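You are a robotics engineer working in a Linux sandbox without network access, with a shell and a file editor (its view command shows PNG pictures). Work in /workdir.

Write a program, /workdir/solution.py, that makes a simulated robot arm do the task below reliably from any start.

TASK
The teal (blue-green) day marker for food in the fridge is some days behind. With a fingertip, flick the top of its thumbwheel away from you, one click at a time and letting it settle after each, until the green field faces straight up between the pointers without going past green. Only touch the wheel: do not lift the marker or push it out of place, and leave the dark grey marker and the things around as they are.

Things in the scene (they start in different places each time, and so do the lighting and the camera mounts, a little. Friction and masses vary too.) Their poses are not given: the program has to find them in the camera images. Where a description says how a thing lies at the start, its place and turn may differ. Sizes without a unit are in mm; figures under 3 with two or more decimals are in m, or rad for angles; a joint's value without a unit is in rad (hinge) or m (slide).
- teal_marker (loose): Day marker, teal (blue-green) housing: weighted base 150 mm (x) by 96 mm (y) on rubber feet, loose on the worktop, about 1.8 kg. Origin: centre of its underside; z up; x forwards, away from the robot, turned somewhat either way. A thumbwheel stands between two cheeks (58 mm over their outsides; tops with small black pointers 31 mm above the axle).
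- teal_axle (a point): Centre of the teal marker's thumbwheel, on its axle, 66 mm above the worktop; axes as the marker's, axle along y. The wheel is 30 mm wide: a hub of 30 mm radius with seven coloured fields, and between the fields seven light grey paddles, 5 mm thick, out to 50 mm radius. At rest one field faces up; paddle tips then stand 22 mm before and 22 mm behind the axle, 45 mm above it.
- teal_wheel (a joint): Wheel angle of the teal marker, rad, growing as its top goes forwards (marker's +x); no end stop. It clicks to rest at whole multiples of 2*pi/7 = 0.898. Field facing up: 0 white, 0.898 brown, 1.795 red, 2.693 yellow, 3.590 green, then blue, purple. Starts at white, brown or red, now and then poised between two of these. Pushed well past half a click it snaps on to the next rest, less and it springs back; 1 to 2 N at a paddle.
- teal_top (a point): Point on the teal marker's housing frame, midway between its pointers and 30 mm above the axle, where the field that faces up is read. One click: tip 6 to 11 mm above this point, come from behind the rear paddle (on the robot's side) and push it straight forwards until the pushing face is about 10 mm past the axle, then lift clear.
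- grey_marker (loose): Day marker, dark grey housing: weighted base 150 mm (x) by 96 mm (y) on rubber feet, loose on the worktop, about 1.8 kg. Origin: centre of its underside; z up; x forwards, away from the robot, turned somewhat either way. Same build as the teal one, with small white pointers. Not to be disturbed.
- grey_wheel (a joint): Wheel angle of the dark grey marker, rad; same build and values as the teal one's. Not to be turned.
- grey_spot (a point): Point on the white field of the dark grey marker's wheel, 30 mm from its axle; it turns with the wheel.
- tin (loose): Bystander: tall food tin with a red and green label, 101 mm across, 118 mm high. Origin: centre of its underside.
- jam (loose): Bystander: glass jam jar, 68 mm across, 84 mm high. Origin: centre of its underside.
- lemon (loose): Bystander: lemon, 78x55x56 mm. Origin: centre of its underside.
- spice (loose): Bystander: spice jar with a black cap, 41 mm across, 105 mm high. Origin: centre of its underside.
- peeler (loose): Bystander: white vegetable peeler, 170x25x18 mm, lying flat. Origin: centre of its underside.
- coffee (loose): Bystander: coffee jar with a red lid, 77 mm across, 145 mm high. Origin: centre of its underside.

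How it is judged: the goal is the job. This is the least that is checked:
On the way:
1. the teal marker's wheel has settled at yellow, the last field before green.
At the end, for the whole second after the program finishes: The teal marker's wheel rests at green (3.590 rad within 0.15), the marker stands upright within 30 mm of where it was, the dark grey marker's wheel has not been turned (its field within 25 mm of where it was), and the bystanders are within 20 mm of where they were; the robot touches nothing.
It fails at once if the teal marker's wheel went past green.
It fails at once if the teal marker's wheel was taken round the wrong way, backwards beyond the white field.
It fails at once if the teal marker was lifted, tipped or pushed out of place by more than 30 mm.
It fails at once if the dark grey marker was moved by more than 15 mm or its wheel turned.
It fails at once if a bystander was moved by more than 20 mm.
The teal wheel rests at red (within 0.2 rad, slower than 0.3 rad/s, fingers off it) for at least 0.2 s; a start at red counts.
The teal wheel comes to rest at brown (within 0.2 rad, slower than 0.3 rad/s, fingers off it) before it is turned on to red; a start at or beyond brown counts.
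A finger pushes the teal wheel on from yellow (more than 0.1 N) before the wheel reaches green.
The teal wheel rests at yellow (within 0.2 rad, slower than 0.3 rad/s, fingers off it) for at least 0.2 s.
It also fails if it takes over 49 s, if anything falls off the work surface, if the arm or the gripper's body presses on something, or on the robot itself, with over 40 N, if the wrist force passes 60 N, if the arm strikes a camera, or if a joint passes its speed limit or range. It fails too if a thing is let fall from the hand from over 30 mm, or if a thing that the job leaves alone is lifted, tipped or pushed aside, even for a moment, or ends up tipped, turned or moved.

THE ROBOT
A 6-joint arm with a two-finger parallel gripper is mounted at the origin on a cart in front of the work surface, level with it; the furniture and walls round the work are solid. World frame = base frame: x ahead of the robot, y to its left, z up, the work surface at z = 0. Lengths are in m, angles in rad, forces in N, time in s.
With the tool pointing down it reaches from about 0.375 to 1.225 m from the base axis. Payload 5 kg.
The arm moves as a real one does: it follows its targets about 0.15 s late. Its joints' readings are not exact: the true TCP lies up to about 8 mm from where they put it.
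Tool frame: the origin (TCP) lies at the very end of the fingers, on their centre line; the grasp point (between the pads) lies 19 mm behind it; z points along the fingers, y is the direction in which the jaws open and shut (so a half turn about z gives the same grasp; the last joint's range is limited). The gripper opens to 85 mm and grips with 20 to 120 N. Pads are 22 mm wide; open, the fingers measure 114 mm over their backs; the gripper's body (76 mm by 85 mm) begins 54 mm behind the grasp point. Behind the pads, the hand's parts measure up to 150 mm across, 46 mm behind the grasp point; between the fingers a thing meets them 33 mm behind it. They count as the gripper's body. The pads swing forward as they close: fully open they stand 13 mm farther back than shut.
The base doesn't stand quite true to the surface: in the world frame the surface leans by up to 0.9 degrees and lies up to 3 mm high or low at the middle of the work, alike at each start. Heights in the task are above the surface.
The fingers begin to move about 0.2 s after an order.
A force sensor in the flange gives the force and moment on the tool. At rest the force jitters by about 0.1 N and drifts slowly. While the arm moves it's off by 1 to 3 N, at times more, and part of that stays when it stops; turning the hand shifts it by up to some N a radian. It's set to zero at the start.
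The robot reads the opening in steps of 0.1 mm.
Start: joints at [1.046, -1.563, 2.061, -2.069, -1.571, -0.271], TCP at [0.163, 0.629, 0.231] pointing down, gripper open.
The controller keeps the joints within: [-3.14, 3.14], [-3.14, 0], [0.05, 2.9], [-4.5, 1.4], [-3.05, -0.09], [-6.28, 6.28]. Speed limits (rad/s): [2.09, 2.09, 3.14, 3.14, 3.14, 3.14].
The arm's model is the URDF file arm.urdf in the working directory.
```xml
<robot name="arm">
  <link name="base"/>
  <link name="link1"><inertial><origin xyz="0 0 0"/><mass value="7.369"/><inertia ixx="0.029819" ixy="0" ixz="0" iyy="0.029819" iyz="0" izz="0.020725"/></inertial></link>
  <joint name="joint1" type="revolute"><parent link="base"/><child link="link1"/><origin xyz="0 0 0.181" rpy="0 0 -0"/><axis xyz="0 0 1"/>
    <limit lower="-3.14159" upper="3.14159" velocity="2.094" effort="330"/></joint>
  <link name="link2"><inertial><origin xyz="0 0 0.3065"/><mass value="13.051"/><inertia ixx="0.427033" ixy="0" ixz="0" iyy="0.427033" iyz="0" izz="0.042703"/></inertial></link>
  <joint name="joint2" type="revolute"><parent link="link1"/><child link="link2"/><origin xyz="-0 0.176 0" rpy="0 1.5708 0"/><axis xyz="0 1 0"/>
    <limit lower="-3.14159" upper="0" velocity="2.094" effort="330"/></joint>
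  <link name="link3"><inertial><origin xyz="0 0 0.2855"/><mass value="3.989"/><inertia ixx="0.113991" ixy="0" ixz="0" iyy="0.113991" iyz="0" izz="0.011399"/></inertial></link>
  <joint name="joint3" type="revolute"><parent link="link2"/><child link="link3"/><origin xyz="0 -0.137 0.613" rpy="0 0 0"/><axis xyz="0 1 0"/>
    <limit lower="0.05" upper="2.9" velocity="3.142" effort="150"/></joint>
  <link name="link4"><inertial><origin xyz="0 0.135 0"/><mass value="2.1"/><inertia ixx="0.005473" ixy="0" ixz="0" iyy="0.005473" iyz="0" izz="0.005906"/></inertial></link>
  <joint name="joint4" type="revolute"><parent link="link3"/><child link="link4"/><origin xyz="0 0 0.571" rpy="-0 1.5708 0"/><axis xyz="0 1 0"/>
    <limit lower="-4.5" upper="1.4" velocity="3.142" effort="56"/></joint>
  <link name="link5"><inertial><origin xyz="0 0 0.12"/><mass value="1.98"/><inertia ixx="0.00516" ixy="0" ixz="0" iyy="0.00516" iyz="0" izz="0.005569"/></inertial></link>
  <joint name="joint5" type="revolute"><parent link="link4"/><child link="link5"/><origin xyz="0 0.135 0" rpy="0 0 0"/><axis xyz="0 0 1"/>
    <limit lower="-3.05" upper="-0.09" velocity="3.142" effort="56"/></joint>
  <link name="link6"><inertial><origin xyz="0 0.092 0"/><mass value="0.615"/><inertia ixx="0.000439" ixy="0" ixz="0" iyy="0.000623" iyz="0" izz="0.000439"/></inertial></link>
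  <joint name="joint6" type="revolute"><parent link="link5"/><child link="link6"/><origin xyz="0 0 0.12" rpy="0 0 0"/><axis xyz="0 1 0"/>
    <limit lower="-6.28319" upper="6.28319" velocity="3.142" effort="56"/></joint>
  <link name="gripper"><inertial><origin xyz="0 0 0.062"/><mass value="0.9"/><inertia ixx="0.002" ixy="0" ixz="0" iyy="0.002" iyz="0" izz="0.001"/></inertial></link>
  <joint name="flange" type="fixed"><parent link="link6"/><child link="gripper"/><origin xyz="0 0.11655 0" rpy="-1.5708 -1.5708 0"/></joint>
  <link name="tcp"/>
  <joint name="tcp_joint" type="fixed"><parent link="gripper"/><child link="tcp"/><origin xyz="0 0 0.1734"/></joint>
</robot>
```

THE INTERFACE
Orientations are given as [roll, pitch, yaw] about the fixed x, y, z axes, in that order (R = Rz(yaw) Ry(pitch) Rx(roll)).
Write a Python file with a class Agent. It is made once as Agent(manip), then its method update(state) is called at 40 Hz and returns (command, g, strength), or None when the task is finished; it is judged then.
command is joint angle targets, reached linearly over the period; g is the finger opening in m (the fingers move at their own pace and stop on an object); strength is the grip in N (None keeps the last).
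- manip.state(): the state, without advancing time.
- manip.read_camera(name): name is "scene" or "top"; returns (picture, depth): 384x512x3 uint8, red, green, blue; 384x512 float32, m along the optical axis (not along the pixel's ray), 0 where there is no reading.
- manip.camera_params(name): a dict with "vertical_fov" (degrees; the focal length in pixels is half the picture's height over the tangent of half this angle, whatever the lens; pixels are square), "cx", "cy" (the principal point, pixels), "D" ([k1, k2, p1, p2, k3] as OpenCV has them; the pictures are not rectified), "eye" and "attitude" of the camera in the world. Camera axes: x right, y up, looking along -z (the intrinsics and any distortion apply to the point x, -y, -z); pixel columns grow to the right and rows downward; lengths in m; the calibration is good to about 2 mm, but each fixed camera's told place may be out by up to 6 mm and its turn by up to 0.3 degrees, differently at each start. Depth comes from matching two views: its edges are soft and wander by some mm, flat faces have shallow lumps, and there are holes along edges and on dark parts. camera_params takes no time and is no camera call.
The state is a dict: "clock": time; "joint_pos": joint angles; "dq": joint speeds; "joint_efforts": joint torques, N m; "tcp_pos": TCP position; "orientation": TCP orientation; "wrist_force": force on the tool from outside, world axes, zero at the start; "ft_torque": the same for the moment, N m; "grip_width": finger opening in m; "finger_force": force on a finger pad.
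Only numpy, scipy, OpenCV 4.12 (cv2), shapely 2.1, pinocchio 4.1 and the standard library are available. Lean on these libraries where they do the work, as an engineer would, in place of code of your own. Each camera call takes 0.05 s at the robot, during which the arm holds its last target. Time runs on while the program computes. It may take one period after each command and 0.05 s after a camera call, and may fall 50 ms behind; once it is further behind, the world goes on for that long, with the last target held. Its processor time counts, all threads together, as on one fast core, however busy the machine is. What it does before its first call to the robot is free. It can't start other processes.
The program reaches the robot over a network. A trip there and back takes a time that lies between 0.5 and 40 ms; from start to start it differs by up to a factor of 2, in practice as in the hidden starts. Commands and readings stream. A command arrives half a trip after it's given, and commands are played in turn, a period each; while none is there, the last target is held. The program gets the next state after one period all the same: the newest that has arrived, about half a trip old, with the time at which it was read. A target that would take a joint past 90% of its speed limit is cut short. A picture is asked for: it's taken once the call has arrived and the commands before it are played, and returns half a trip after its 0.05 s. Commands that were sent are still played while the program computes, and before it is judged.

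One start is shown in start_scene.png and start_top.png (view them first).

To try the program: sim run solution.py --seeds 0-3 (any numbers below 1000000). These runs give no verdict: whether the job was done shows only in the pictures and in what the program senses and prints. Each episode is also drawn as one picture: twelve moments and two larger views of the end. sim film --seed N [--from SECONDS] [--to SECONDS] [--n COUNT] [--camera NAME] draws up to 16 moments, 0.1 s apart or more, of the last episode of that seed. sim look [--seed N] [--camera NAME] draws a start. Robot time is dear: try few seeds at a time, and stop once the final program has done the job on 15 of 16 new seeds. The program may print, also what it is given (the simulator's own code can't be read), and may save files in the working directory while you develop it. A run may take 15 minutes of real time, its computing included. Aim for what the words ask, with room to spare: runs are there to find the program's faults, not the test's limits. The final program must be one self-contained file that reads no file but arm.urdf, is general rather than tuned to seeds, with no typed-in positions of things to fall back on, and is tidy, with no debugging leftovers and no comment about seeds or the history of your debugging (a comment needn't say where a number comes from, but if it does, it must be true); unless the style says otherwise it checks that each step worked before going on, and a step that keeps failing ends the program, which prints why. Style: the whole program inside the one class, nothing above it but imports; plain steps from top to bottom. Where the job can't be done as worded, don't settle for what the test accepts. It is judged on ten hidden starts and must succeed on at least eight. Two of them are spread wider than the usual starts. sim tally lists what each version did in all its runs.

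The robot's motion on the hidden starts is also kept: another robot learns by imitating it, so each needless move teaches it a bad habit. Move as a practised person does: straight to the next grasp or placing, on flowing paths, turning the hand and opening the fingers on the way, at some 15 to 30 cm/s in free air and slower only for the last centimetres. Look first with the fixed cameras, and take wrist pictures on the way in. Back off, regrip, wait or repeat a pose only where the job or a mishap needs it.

View /workdir/start_scene.png

View /workdir/start_top.png

```bash
cd /workdir; ls -la; sim --help; cat arm.urdf | head -50; nproc
```

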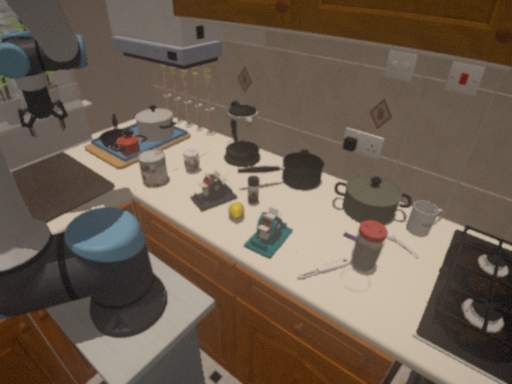

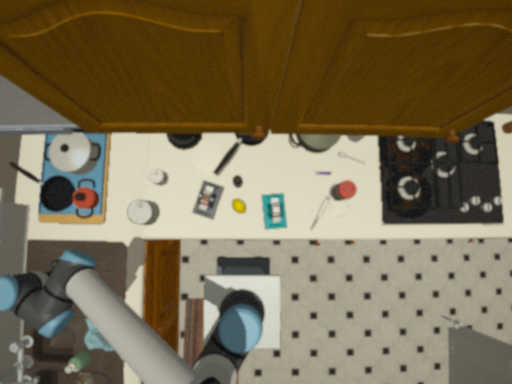

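```text
total 616
drwxr-xr-x  3 agent agent   4096 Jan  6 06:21 .
drwxr-xr-x 23 root  root    4096 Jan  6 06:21 ..
-rw-r--r--  1 agent agent   2861 Jan  1  1970 arm.urdf
drwxr-xr-x  2 agent agent   4096 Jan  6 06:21 pics
-rw-r--r--  1 agent agent 312739 Jan  1  1970 start_scene.png
-rw-r--r--  1 agent agent 298634 Jan  1  1970 start_top.png
usage: sim [-h] {run,look,film,tally} ...

positional arguments:
  {run,look,film,tally}

options:
  -h, --help            show this help message and exit
<robot name="arm">
  <link name="base"/>
  <link name="link1"><inertial><origin xyz="0 0 0"/><mass value="7.369"/><inertia ixx="0.029819" ixy="0" ixz="0" iyy="0.029819" iyz="0" izz="0.020725"/></inertial></link>
  <joint name="joint1" type="revolute"><parent link="base"/><child link="link1"/><origin xyz="0 0 0.181" rpy="0 0 -0"/><axis xyz="0 0 1"/>
    <limit lower="-3.14159" upper="3.14159" velocity="2.094" effort="330"/></joint>
  <link name="link2"><inertial><origin xyz="0 0 0.3065"/><mass value="13.051"/><inertia ixx="0.427033" ixy="0" ixz="0" iyy="0.427033" iyz="0" izz="0.042703"/></inertial></link>
  <joint name="joint2" type="revolute"><parent link="link1"/><child link="link2"/><origin xyz="-0 0.176 0" rpy="0 1.5708 0"/><axis xyz="0 1 0"/>
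    <limit lower="-3.14159" upper="0" velocity="2.094" effort="330"/></joint>
  <link name="link3"><inertial><origin xyz="0 0 0.2855"/><mass value="3.989"/><inertia ixx="0.113991" ixy="0" ixz="0" iyy="0.113991" iyz="0" izz="0.011399"/></inertial></link>
  <joint name="joint3" type="revolute"><parent link="link2"/><child link="link3"/><origin xyz="0 -0.137 0.613" rpy="0 0 0"/><axis xyz="0 1 0"/>
    <limit lower="0.05" upper="2.9" velocity="3.142" effort="150"/></joint>
  <link name="link4"><inertial><origin xyz="0 0.135 0"/><mass value="2.1"/><inertia ixx="0.005473" ixy="0" ixz="0" iyy="0.005473" iyz="0" izz="0.005906"/></inertial></link>
  <joint name="joint4" type="revolute"><parent link="link3"/><child link="link4"/><origin xyz="0 0 0.571" rpy="-0 1.5708 0"/><axis xyz="0 1 0"/>
    <limit lower="-4.5" upper="1.4" velocity="3.142" effort="56"/></joint>
  <link name="link5"><inertial><origin xyz="0 0 0.12"/><mass value="1.98"/><inertia ixx="0.00516" ixy="0" ixz="0" iyy="0.00516" iyz="0" izz="0.005569"/></inertial></link>
  <joint name="joint5" type="revolute"><parent link="link4"/><child link="link5"/><origin xyz="0 0.135 0" rpy="0 0 0"/><axis xyz="0 0 1"/>
    <limit lower="-3.05" upper="-0.09" velocity="3.142" effort="56"/></joint>
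  <link name="link6"><inertial><origin xyz="0 0.092 0"/><mass value="0.615"/><inertia ixx="0.000439" ixy="0" ixz="0" iyy="0.000623" iyz="0" izz="0.000439"/></inertial></link>
  <joint name="joint6" type="revolute"><parent link="link5"/><child link="link6"/><origin xyz="0 0 0.12" rpy="0 0 0"/><axis xyz="0 1 0"/>
    <limit lower="-6.28319" upper="6.28319" velocity="3.142" effort="56"/></joint>
  <link name="gripper"><inertial><origin xyz="0 0 0.062"/><mass value="0.9"/><inertia ixx="0.002" ixy="0" ixz="0" iyy="0.002" iyz="0" izz="0.001"/></inertial></link>
  <joint name="flange" type="fixed"><parent link="link6"/><child link="gripper"/><origin xyz="0 0.11655 0" rpy="-1.5708 -1.5708 0"/></joint>
  <link name="tcp"/>
  <joint name="tcp_joint" type="fixed"><parent link="gripper"/><child link="tcp"/><origin xyz="0 0 0.1734"/></joint>
</robot>4
```

```bash
cd /workdir; sim run --help; sim look --help; sim film --help; sim tally --help; ls pics; python3 -c "import matplotlib; print(matplotlib.__version__)"; python3 -V
```

```bash
cd /workdir; python3 -c "
import cv2
a=cv2.imread('start_scene.png');b=cv2.imread('start_top.png');print(a.shape)
x=cv2.resize(a[160:270,180:310],None,fx=7,fy=7,interpolation=cv2.INTER_CUBIC)
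y=cv2.resize(b[150:260,180:310],None,fx=7,fy=7,interpolation=cv2.INTER_CUBIC)
cv2.imwrite('z.png',cv2.hconcat([x,y]))"
```

View /workdir/z.png

```text
usage: sim run [-h] [--seeds SEEDS] [--film] program

positional arguments:
  program

options:
  -h, --help     show this help message and exit
  --seeds SEEDS
  --film
usage: sim look [-h] [--seed SEED] [--camera CAMERA]

options:
  -h, --help       show this help message and exit
  --seed SEED
  --camera CAMERA
usage: sim film [-h] [--seed SEED] [--from START] [--to STOP] [--n N]
                [--camera CAMERA]

options:
  -h, --help       show this help message and exit
  --seed SEED
  --from START
  --to STOP
  --n N
  --camera CAMERA
usage: sim tally [-h] [program]

positional arguments:
  program

options:
  -h, --help  show this help message and exit
Python 3.13.15
Traceback (most recent call last):
  File "<string>", line 1, in <module>
    import matplotlib; print(matplotlib.__version__)
    ^^^^^^^^^^^^^^^^^
ModuleNotFoundError: No module named 'matplotlib'
```

```text
(384, 512, 3)
```

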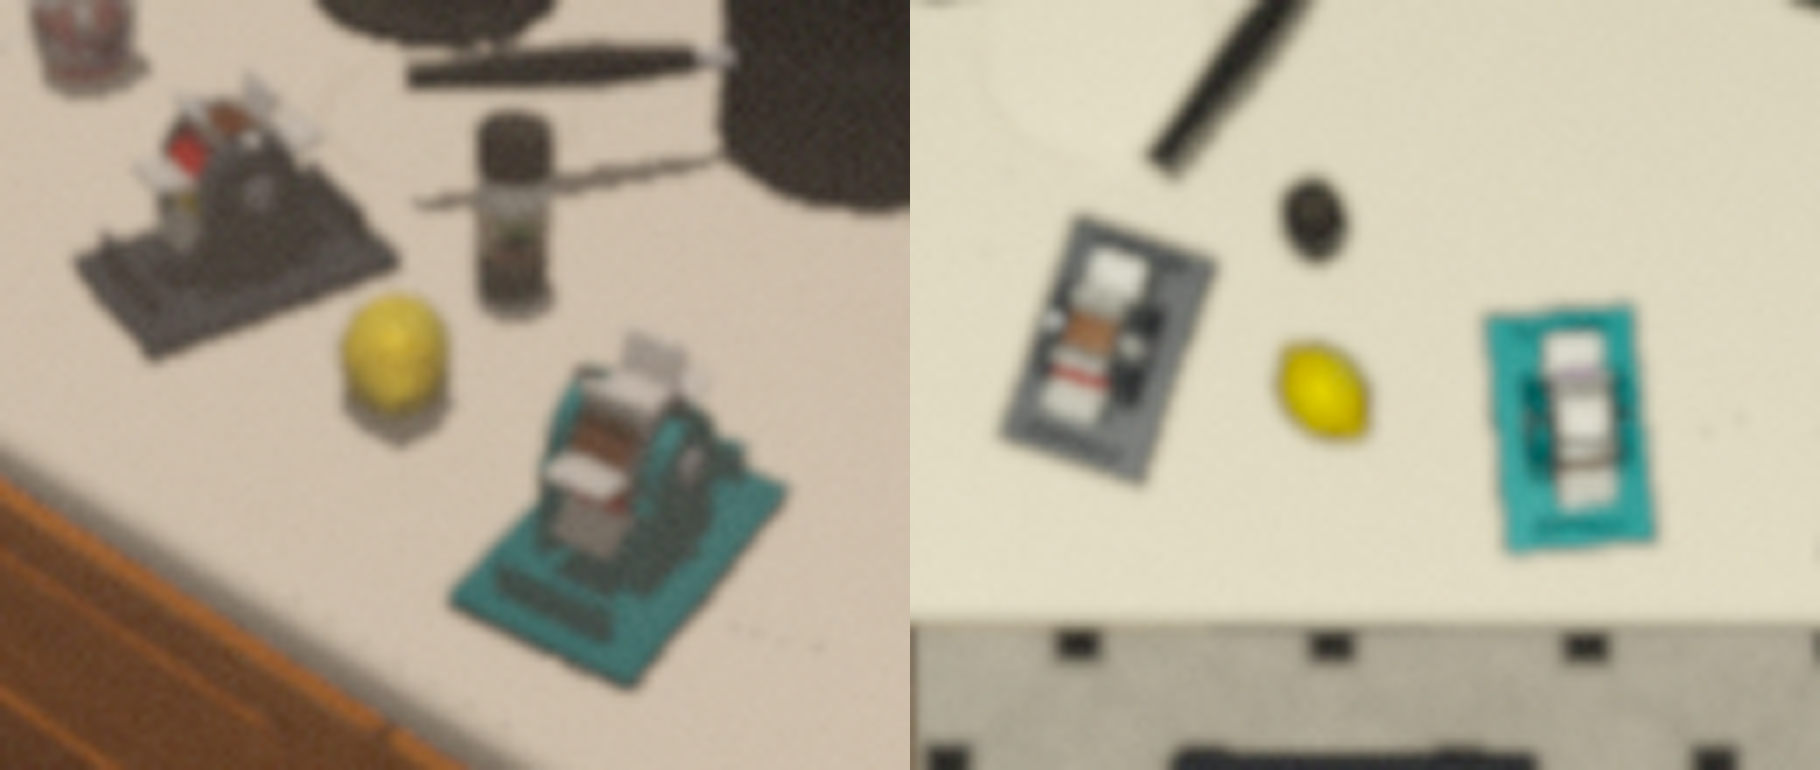

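```bash
cd /workdir; mkdir -p data; cat > grab.py <<'E'
import numpy as np, pickle, os, time
class Agent:
    def __init__(s, m):
        s.m=m
    def update(s, st):
        d={'state':st}
        for n in ('scene','top'):
            d[n]=[s.m.read_camera(n) for _ in range(2)]
            d[n+'_p']=s.m.camera_params(n)
        k=len(os.listdir('data'))
        pickle.dump(d,open(f'data/g{k:03d}.pkl','wb'))
        print(k,st,d['scene_p'],d['top_p'])
        return None
E
time sim run grab.py --seeds 0-5; ls data pics
```

```text
seed 0: ran (1.62 s)
  peaks (forces smoothed over 0.04 s; joint_speed as a share of its limit): {'wrist_N': 0.05, 'joint_speed': 0.0}
  printed:
    1 {'clock': 0.0, 'joint_pos': array([ 1.04599741, -1.56330112,  2.06120451, -2.06879908, -1.57079991,
           -0.27100621]), 'dq': array([ 1.39597913e-03, -8.97905318e-04, -2.39118796e-03, -4.44404719e-04,
           -2.22201531e-03, -1.39904039e-05]), 'joint_efforts': array([ 1.36085314e-01, -4.24748100e+01, -4.10866526e+01, -4.09683058e+00,
           -1.54981130e-02,  6.88354103e-03]), 'tcp_pos': array([0.16321563, 0.62919214, 0.23134393]), 'orientation': array([ 3.14156260e+00, -9.47714927e-05,  1.31700362e+00]), 'wrist_force': array([0., 0., 0.]), 'ft_torque': array([-4.20564495e-05, -5.91747680e-04,  3.57954326e-04]), 'finger_force': 0.0, 'grip_width': 0.085432} {'vertical_fov': 61.323590992905864, 'cx': 252.08366140805288, 'cy': 191.85175106577114, 'D': array([-0.07001234,  0.        ,  0.        ,  0.        ,  0.        ]), 'eye': array([-0.18978661, -0.57562616,  0.70431148]), 'attitude': array([ 0.9484606 ,  0.03690375, -0.93059717])} {'vertical_fov': 60.8175058000559, 'cx': 250.8518625095046, 'cy': 190.79784477412537, 'D': array([-0.0846572,  0.       ,  0.       ,  0.       ,  0.       ]), 'eye': array([ 0.34725074, -0.02373391,  1.3901247 ]), 'attitude': array([ 0.1290821 ,  0.01027445, -1.56814992])}
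seed 1: ran (1.58 s)
  peaks (forces smoothed over 0.04 s; joint_speed as a share of its limit): {'wrist_N': 0.05, 'joint_speed': 0.0}
  printed:
    2 {'clock': 0.0, 'joint_pos': array([ 1.04600032, -1.56329844,  2.06120044, -2.06880198, -1.57079909,
           -0.2709985 ]), 'dq': array([-0.00021147,  0.00023523, -0.00204835,  0.00042629,  0.00225101,
            0.00201424]), 'joint_efforts': array([ 1.39893866e-01, -4.24978402e+01, -4.10779601e+01, -4.09422237e+00,
            3.90942372e-03,  1.62134534e-02]), 'tcp_pos': array([0.16321522, 0.62919556, 0.23134514]), 'orientation': array([ 3.14156224e+00, -9.91335630e-05,  1.31699882e+00]), 'wrist_force': array([0., 0., 0.]), 'ft_torque': array([0.00685869, 0.0045722 , 0.00258443]), 'finger_force': 0.0, 'grip_width': 0.085432} {'vertical_fov': 61.323590992905864, 'cx': 252.08366140805288, 'cy': 191.85175106577114, 'D': array([-0.07001234,  0.        ,  0.        ,  0.        ,  0.        ]), 'eye': array([-0.17361644, -0.5572754 ,  0.70721084]), 'attitude': array([ 0.95555682,  0.01314027, -0.91986832])} {'vertical_fov': 60.8175058000559, 'cx': 250.8518625095046, 'cy': 190.79784477412537, 'D': array([-0.0846572,  0.       ,  0.       ,  0.       ,  0.       ]), 'eye': array([ 0.34702849, -0.03436884,  1.38551038]), 'attitude': array([ 0.10431263,  0.00763267, -1.59001618])}
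seed 2: ran (1.61 s)
  peaks (forces smoothed over 0.04 s; joint_speed as a share of its limit): {'wrist_N': 0.05, 'joint_speed': 0.0}
  printed:
    3 {'clock': 0.0, 'joint_pos': array([ 1.04600425, -1.56329834,  2.06120232, -2.06879935, -1.57080226,
           -0.27099616]), 'dq': array([-0.00050134, -0.00121607,  0.00141482,  0.00136172,  0.00112469,
           -0.00172321]), 'joint_efforts': array([ 1.36148406e-01, -4.25133215e+01, -4.10873389e+01, -4.09718070e+00,
           -1.39044939e-02, -1.27926509e-02]), 'tcp_pos': array([0.16321264, 0.62919417, 0.23134359]), 'orientation': array([ 3.14156042e+00, -9.38449461e-05,  1.31700041e+00]), 'wrist_force': array([0., 0., 0.]), 'ft_torque': array([-0.00010529,  0.00099642,  0.00075139]), 'finger_force': 0.0, 'grip_width': 0.085432} {'vertical_fov': 61.323590992905864, 'cx': 252.08366140805288, 'cy': 191.85175106577114, 'D': array([-0.07001234,  0.        ,  0.        ,  0.        ,  0.        ]), 'eye': array([-0.19445444, -0.57603125,  0.71289777]), 'attitude': array([ 0.94545858,  0.00744249, -0.91661081])} {'vertical_fov': 60.8175058000559, 'cx': 250.8518625095046, 'cy': 190.79784477412537, 'D': array([-0.0846572,  0.       ,  0.       ,  0.       ,  0.       ]), 'eye': array([ 0.33329077, -0.04224611,  1.4142805 ]), 'attitude': array([ 0.12488343,  0.01874946, -1.6000495 ])}
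seed 3: ran (1.62 s)
  peaks (forces smoothed over 0.04 s; joint_speed as a share of its limit): {'wrist_N': 0.05, 'joint_speed': 0.0}
  printed:
    0 {'clock': 0.0, 'joint_pos': array([ 1.04600142, -1.56329887,  2.06119941, -2.06879968, -1.57079516,
           -0.27100003]), 'dq': array([-0.00088415,  0.00098689,  0.00019102,  0.00182444, -0.00074301,
           -0.00117733]), 'joint_efforts': array([ 1.21448943e-01, -4.25393315e+01, -4.10912956e+01, -4.07747699e+00,
           -5.61680560e-03, -2.66018766e-03]), 'tcp_pos': array([0.1632135 , 0.62919622, 0.23134577]), 'orientation': array([ 3.14156625e+00, -9.93774029e-05,  1.31700146e+00]), 'wrist_force': array([0., 0., 0.]), 'ft_torque': array([-0.00539947,  0.00084571,  0.00411615]), 'finger_force': 0.0, 'grip_width': 0.085432} {'vertical_fov': 61.323590992905864, 'cx': 252.08366140805288, 'cy': 191.85175106577114, 'D': array([-0.07001234,  0.        ,  0.        ,  0.        ,  0.        ]), 'eye': array([-0.18490291, -0.5644082 ,  0.71730755]), 'attitude': array([ 0.95325828, -0.01321747, -0.88266998])} {'vertical_fov': 60.8175058000559, 'cx': 250.8518625095046, 'cy': 190.79784477412537, 'D': array([-0.0846572,  0.       ,  0.       ,  0.       ,  0.       ]), 'eye': array([ 0.34854278, -0.04261002,  1.40919768]), 'attitude': array([ 0.11172995,  0.01627958, -1.58324047])}
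seed 4: ran (1.64 s)
  peaks (forces smoothed over 0.04 s; joint_speed as a share of its limit): {'wrist_N': 0.05, 'joint_speed': 0.0}
  printed:
    5 {'clock': 0.0, 'joint_pos': array([ 1.04600101, -1.56329832,  2.0612015 , -2.06879735, -1.57079848,
           -0.27100023]), 'dq': array([-2.04603823e-05,  3.75911851e-04, -7.24542698e-04, -5.14551783e-04,
           -1.35667580e-03,  5.38945320e-04]), 'joint_efforts': array([ 1.33085521e-01, -4.25269483e+01, -4.10913742e+01, -4.09021597e+00,
           -2.96111097e-02, -9.75233288e-03]), 'tcp_pos': array([0.16321367, 0.62919409, 0.23134385]), 'orientation': array([ 3.14156439e+00, -9.36945982e-05,  1.31700124e+00]), 'wrist_force': array([0., 0., 0.]), 'ft_torque': array([ 0.00095782, -0.00179145,  0.0083831 ]), 'finger_force': 0.0, 'grip_width': 0.085432} {'vertical_fov': 61.323590992905864, 'cx': 252.08366140805288, 'cy': 191.85175106577114, 'D': array([-0.07001234,  0.        ,  0.        ,  0.        ,  0.        ]), 'eye': array([-0.17841862, -0.55373972,  0.72890907]), 'attitude': array([ 0.92476266,  0.00593851, -0.92468345])} {'vertical_fov': 60.8175058000559, 'cx': 250.8518625095046, 'cy': 190.79784477412537, 'D': array([-0.0846572,  0.       ,  0.       ,  0.       ,  0.       ]), 'eye': array([ 0.34921971, -0.03612034,  1.38208716]), 'attitude': array([ 0.13078727,  0.00761866, -1.60355161])}
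seed 5: ran (1.61 s)
  peaks (forces smoothed over 0.04 s; joint_speed as a share of its limit): {'wrist_N': 0.05, 'joint_speed': 0.0}
  printed:
    4 {'clock': 0.0, 'joint_pos': array([ 1.04600164, -1.56330141,  2.06120074, -2.06880413, -1.57079793,
           -0.2710039 ]), 'dq': array([ 8.65227469e-04,  2.27870014e-03, -1.19662779e-03, -1.55166712e-03,
            4.32610936e-04, -5.05384983e-05]), 'joint_efforts': array([ 1.34822733e-01, -4.25591372e+01, -4.11089654e+01, -4.08212113e+00,
           -3.43248702e-02,  8.03498567e-03]), 'tcp_pos': array([0.16321426, 0.62919621, 0.23134707]), 'orientation': array([ 3.14156207e+00, -1.04093008e-04,  1.31700554e+00]), 'wrist_force': array([0., 0., 0.]), 'ft_torque': array([-0.00806782, -0.00283754, -0.0006883 ]), 'finger_force': 0.0, 'grip_width': 0.085432} {'vertical_fov': 61.323590992905864, 'cx': 252.08366140805288, 'cy': 191.85175106577114, 'D': array([-0.07001234,  0.        ,  0.        ,  0.        ,  0.        ]), 'eye': array([-0.18288434, -0.54798398,  0.70591918]), 'attitude': array([ 0.97441368,  0.02068132, -0.93826399])} {'vertical_fov': 60.8175058000559, 'cx': 250.8518625095046, 'cy': 190.79784477412537, 'D': array([-0.0846572,  0.       ,  0.       ,  0.       ,  0.       ]), 'eye': array([ 0.32362879, -0.03630302,  1.4120868 ]), 'attitude': array([ 0.13656089,  0.01083302, -1.59055705])}
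6 run
data:
g000.pkl
g001.pkl
g002.pkl
g003.pkl
g004.pkl
g005.pkl

pics:

real	1m1.422s
user	0m0.102s
sys	0m0.021s
```

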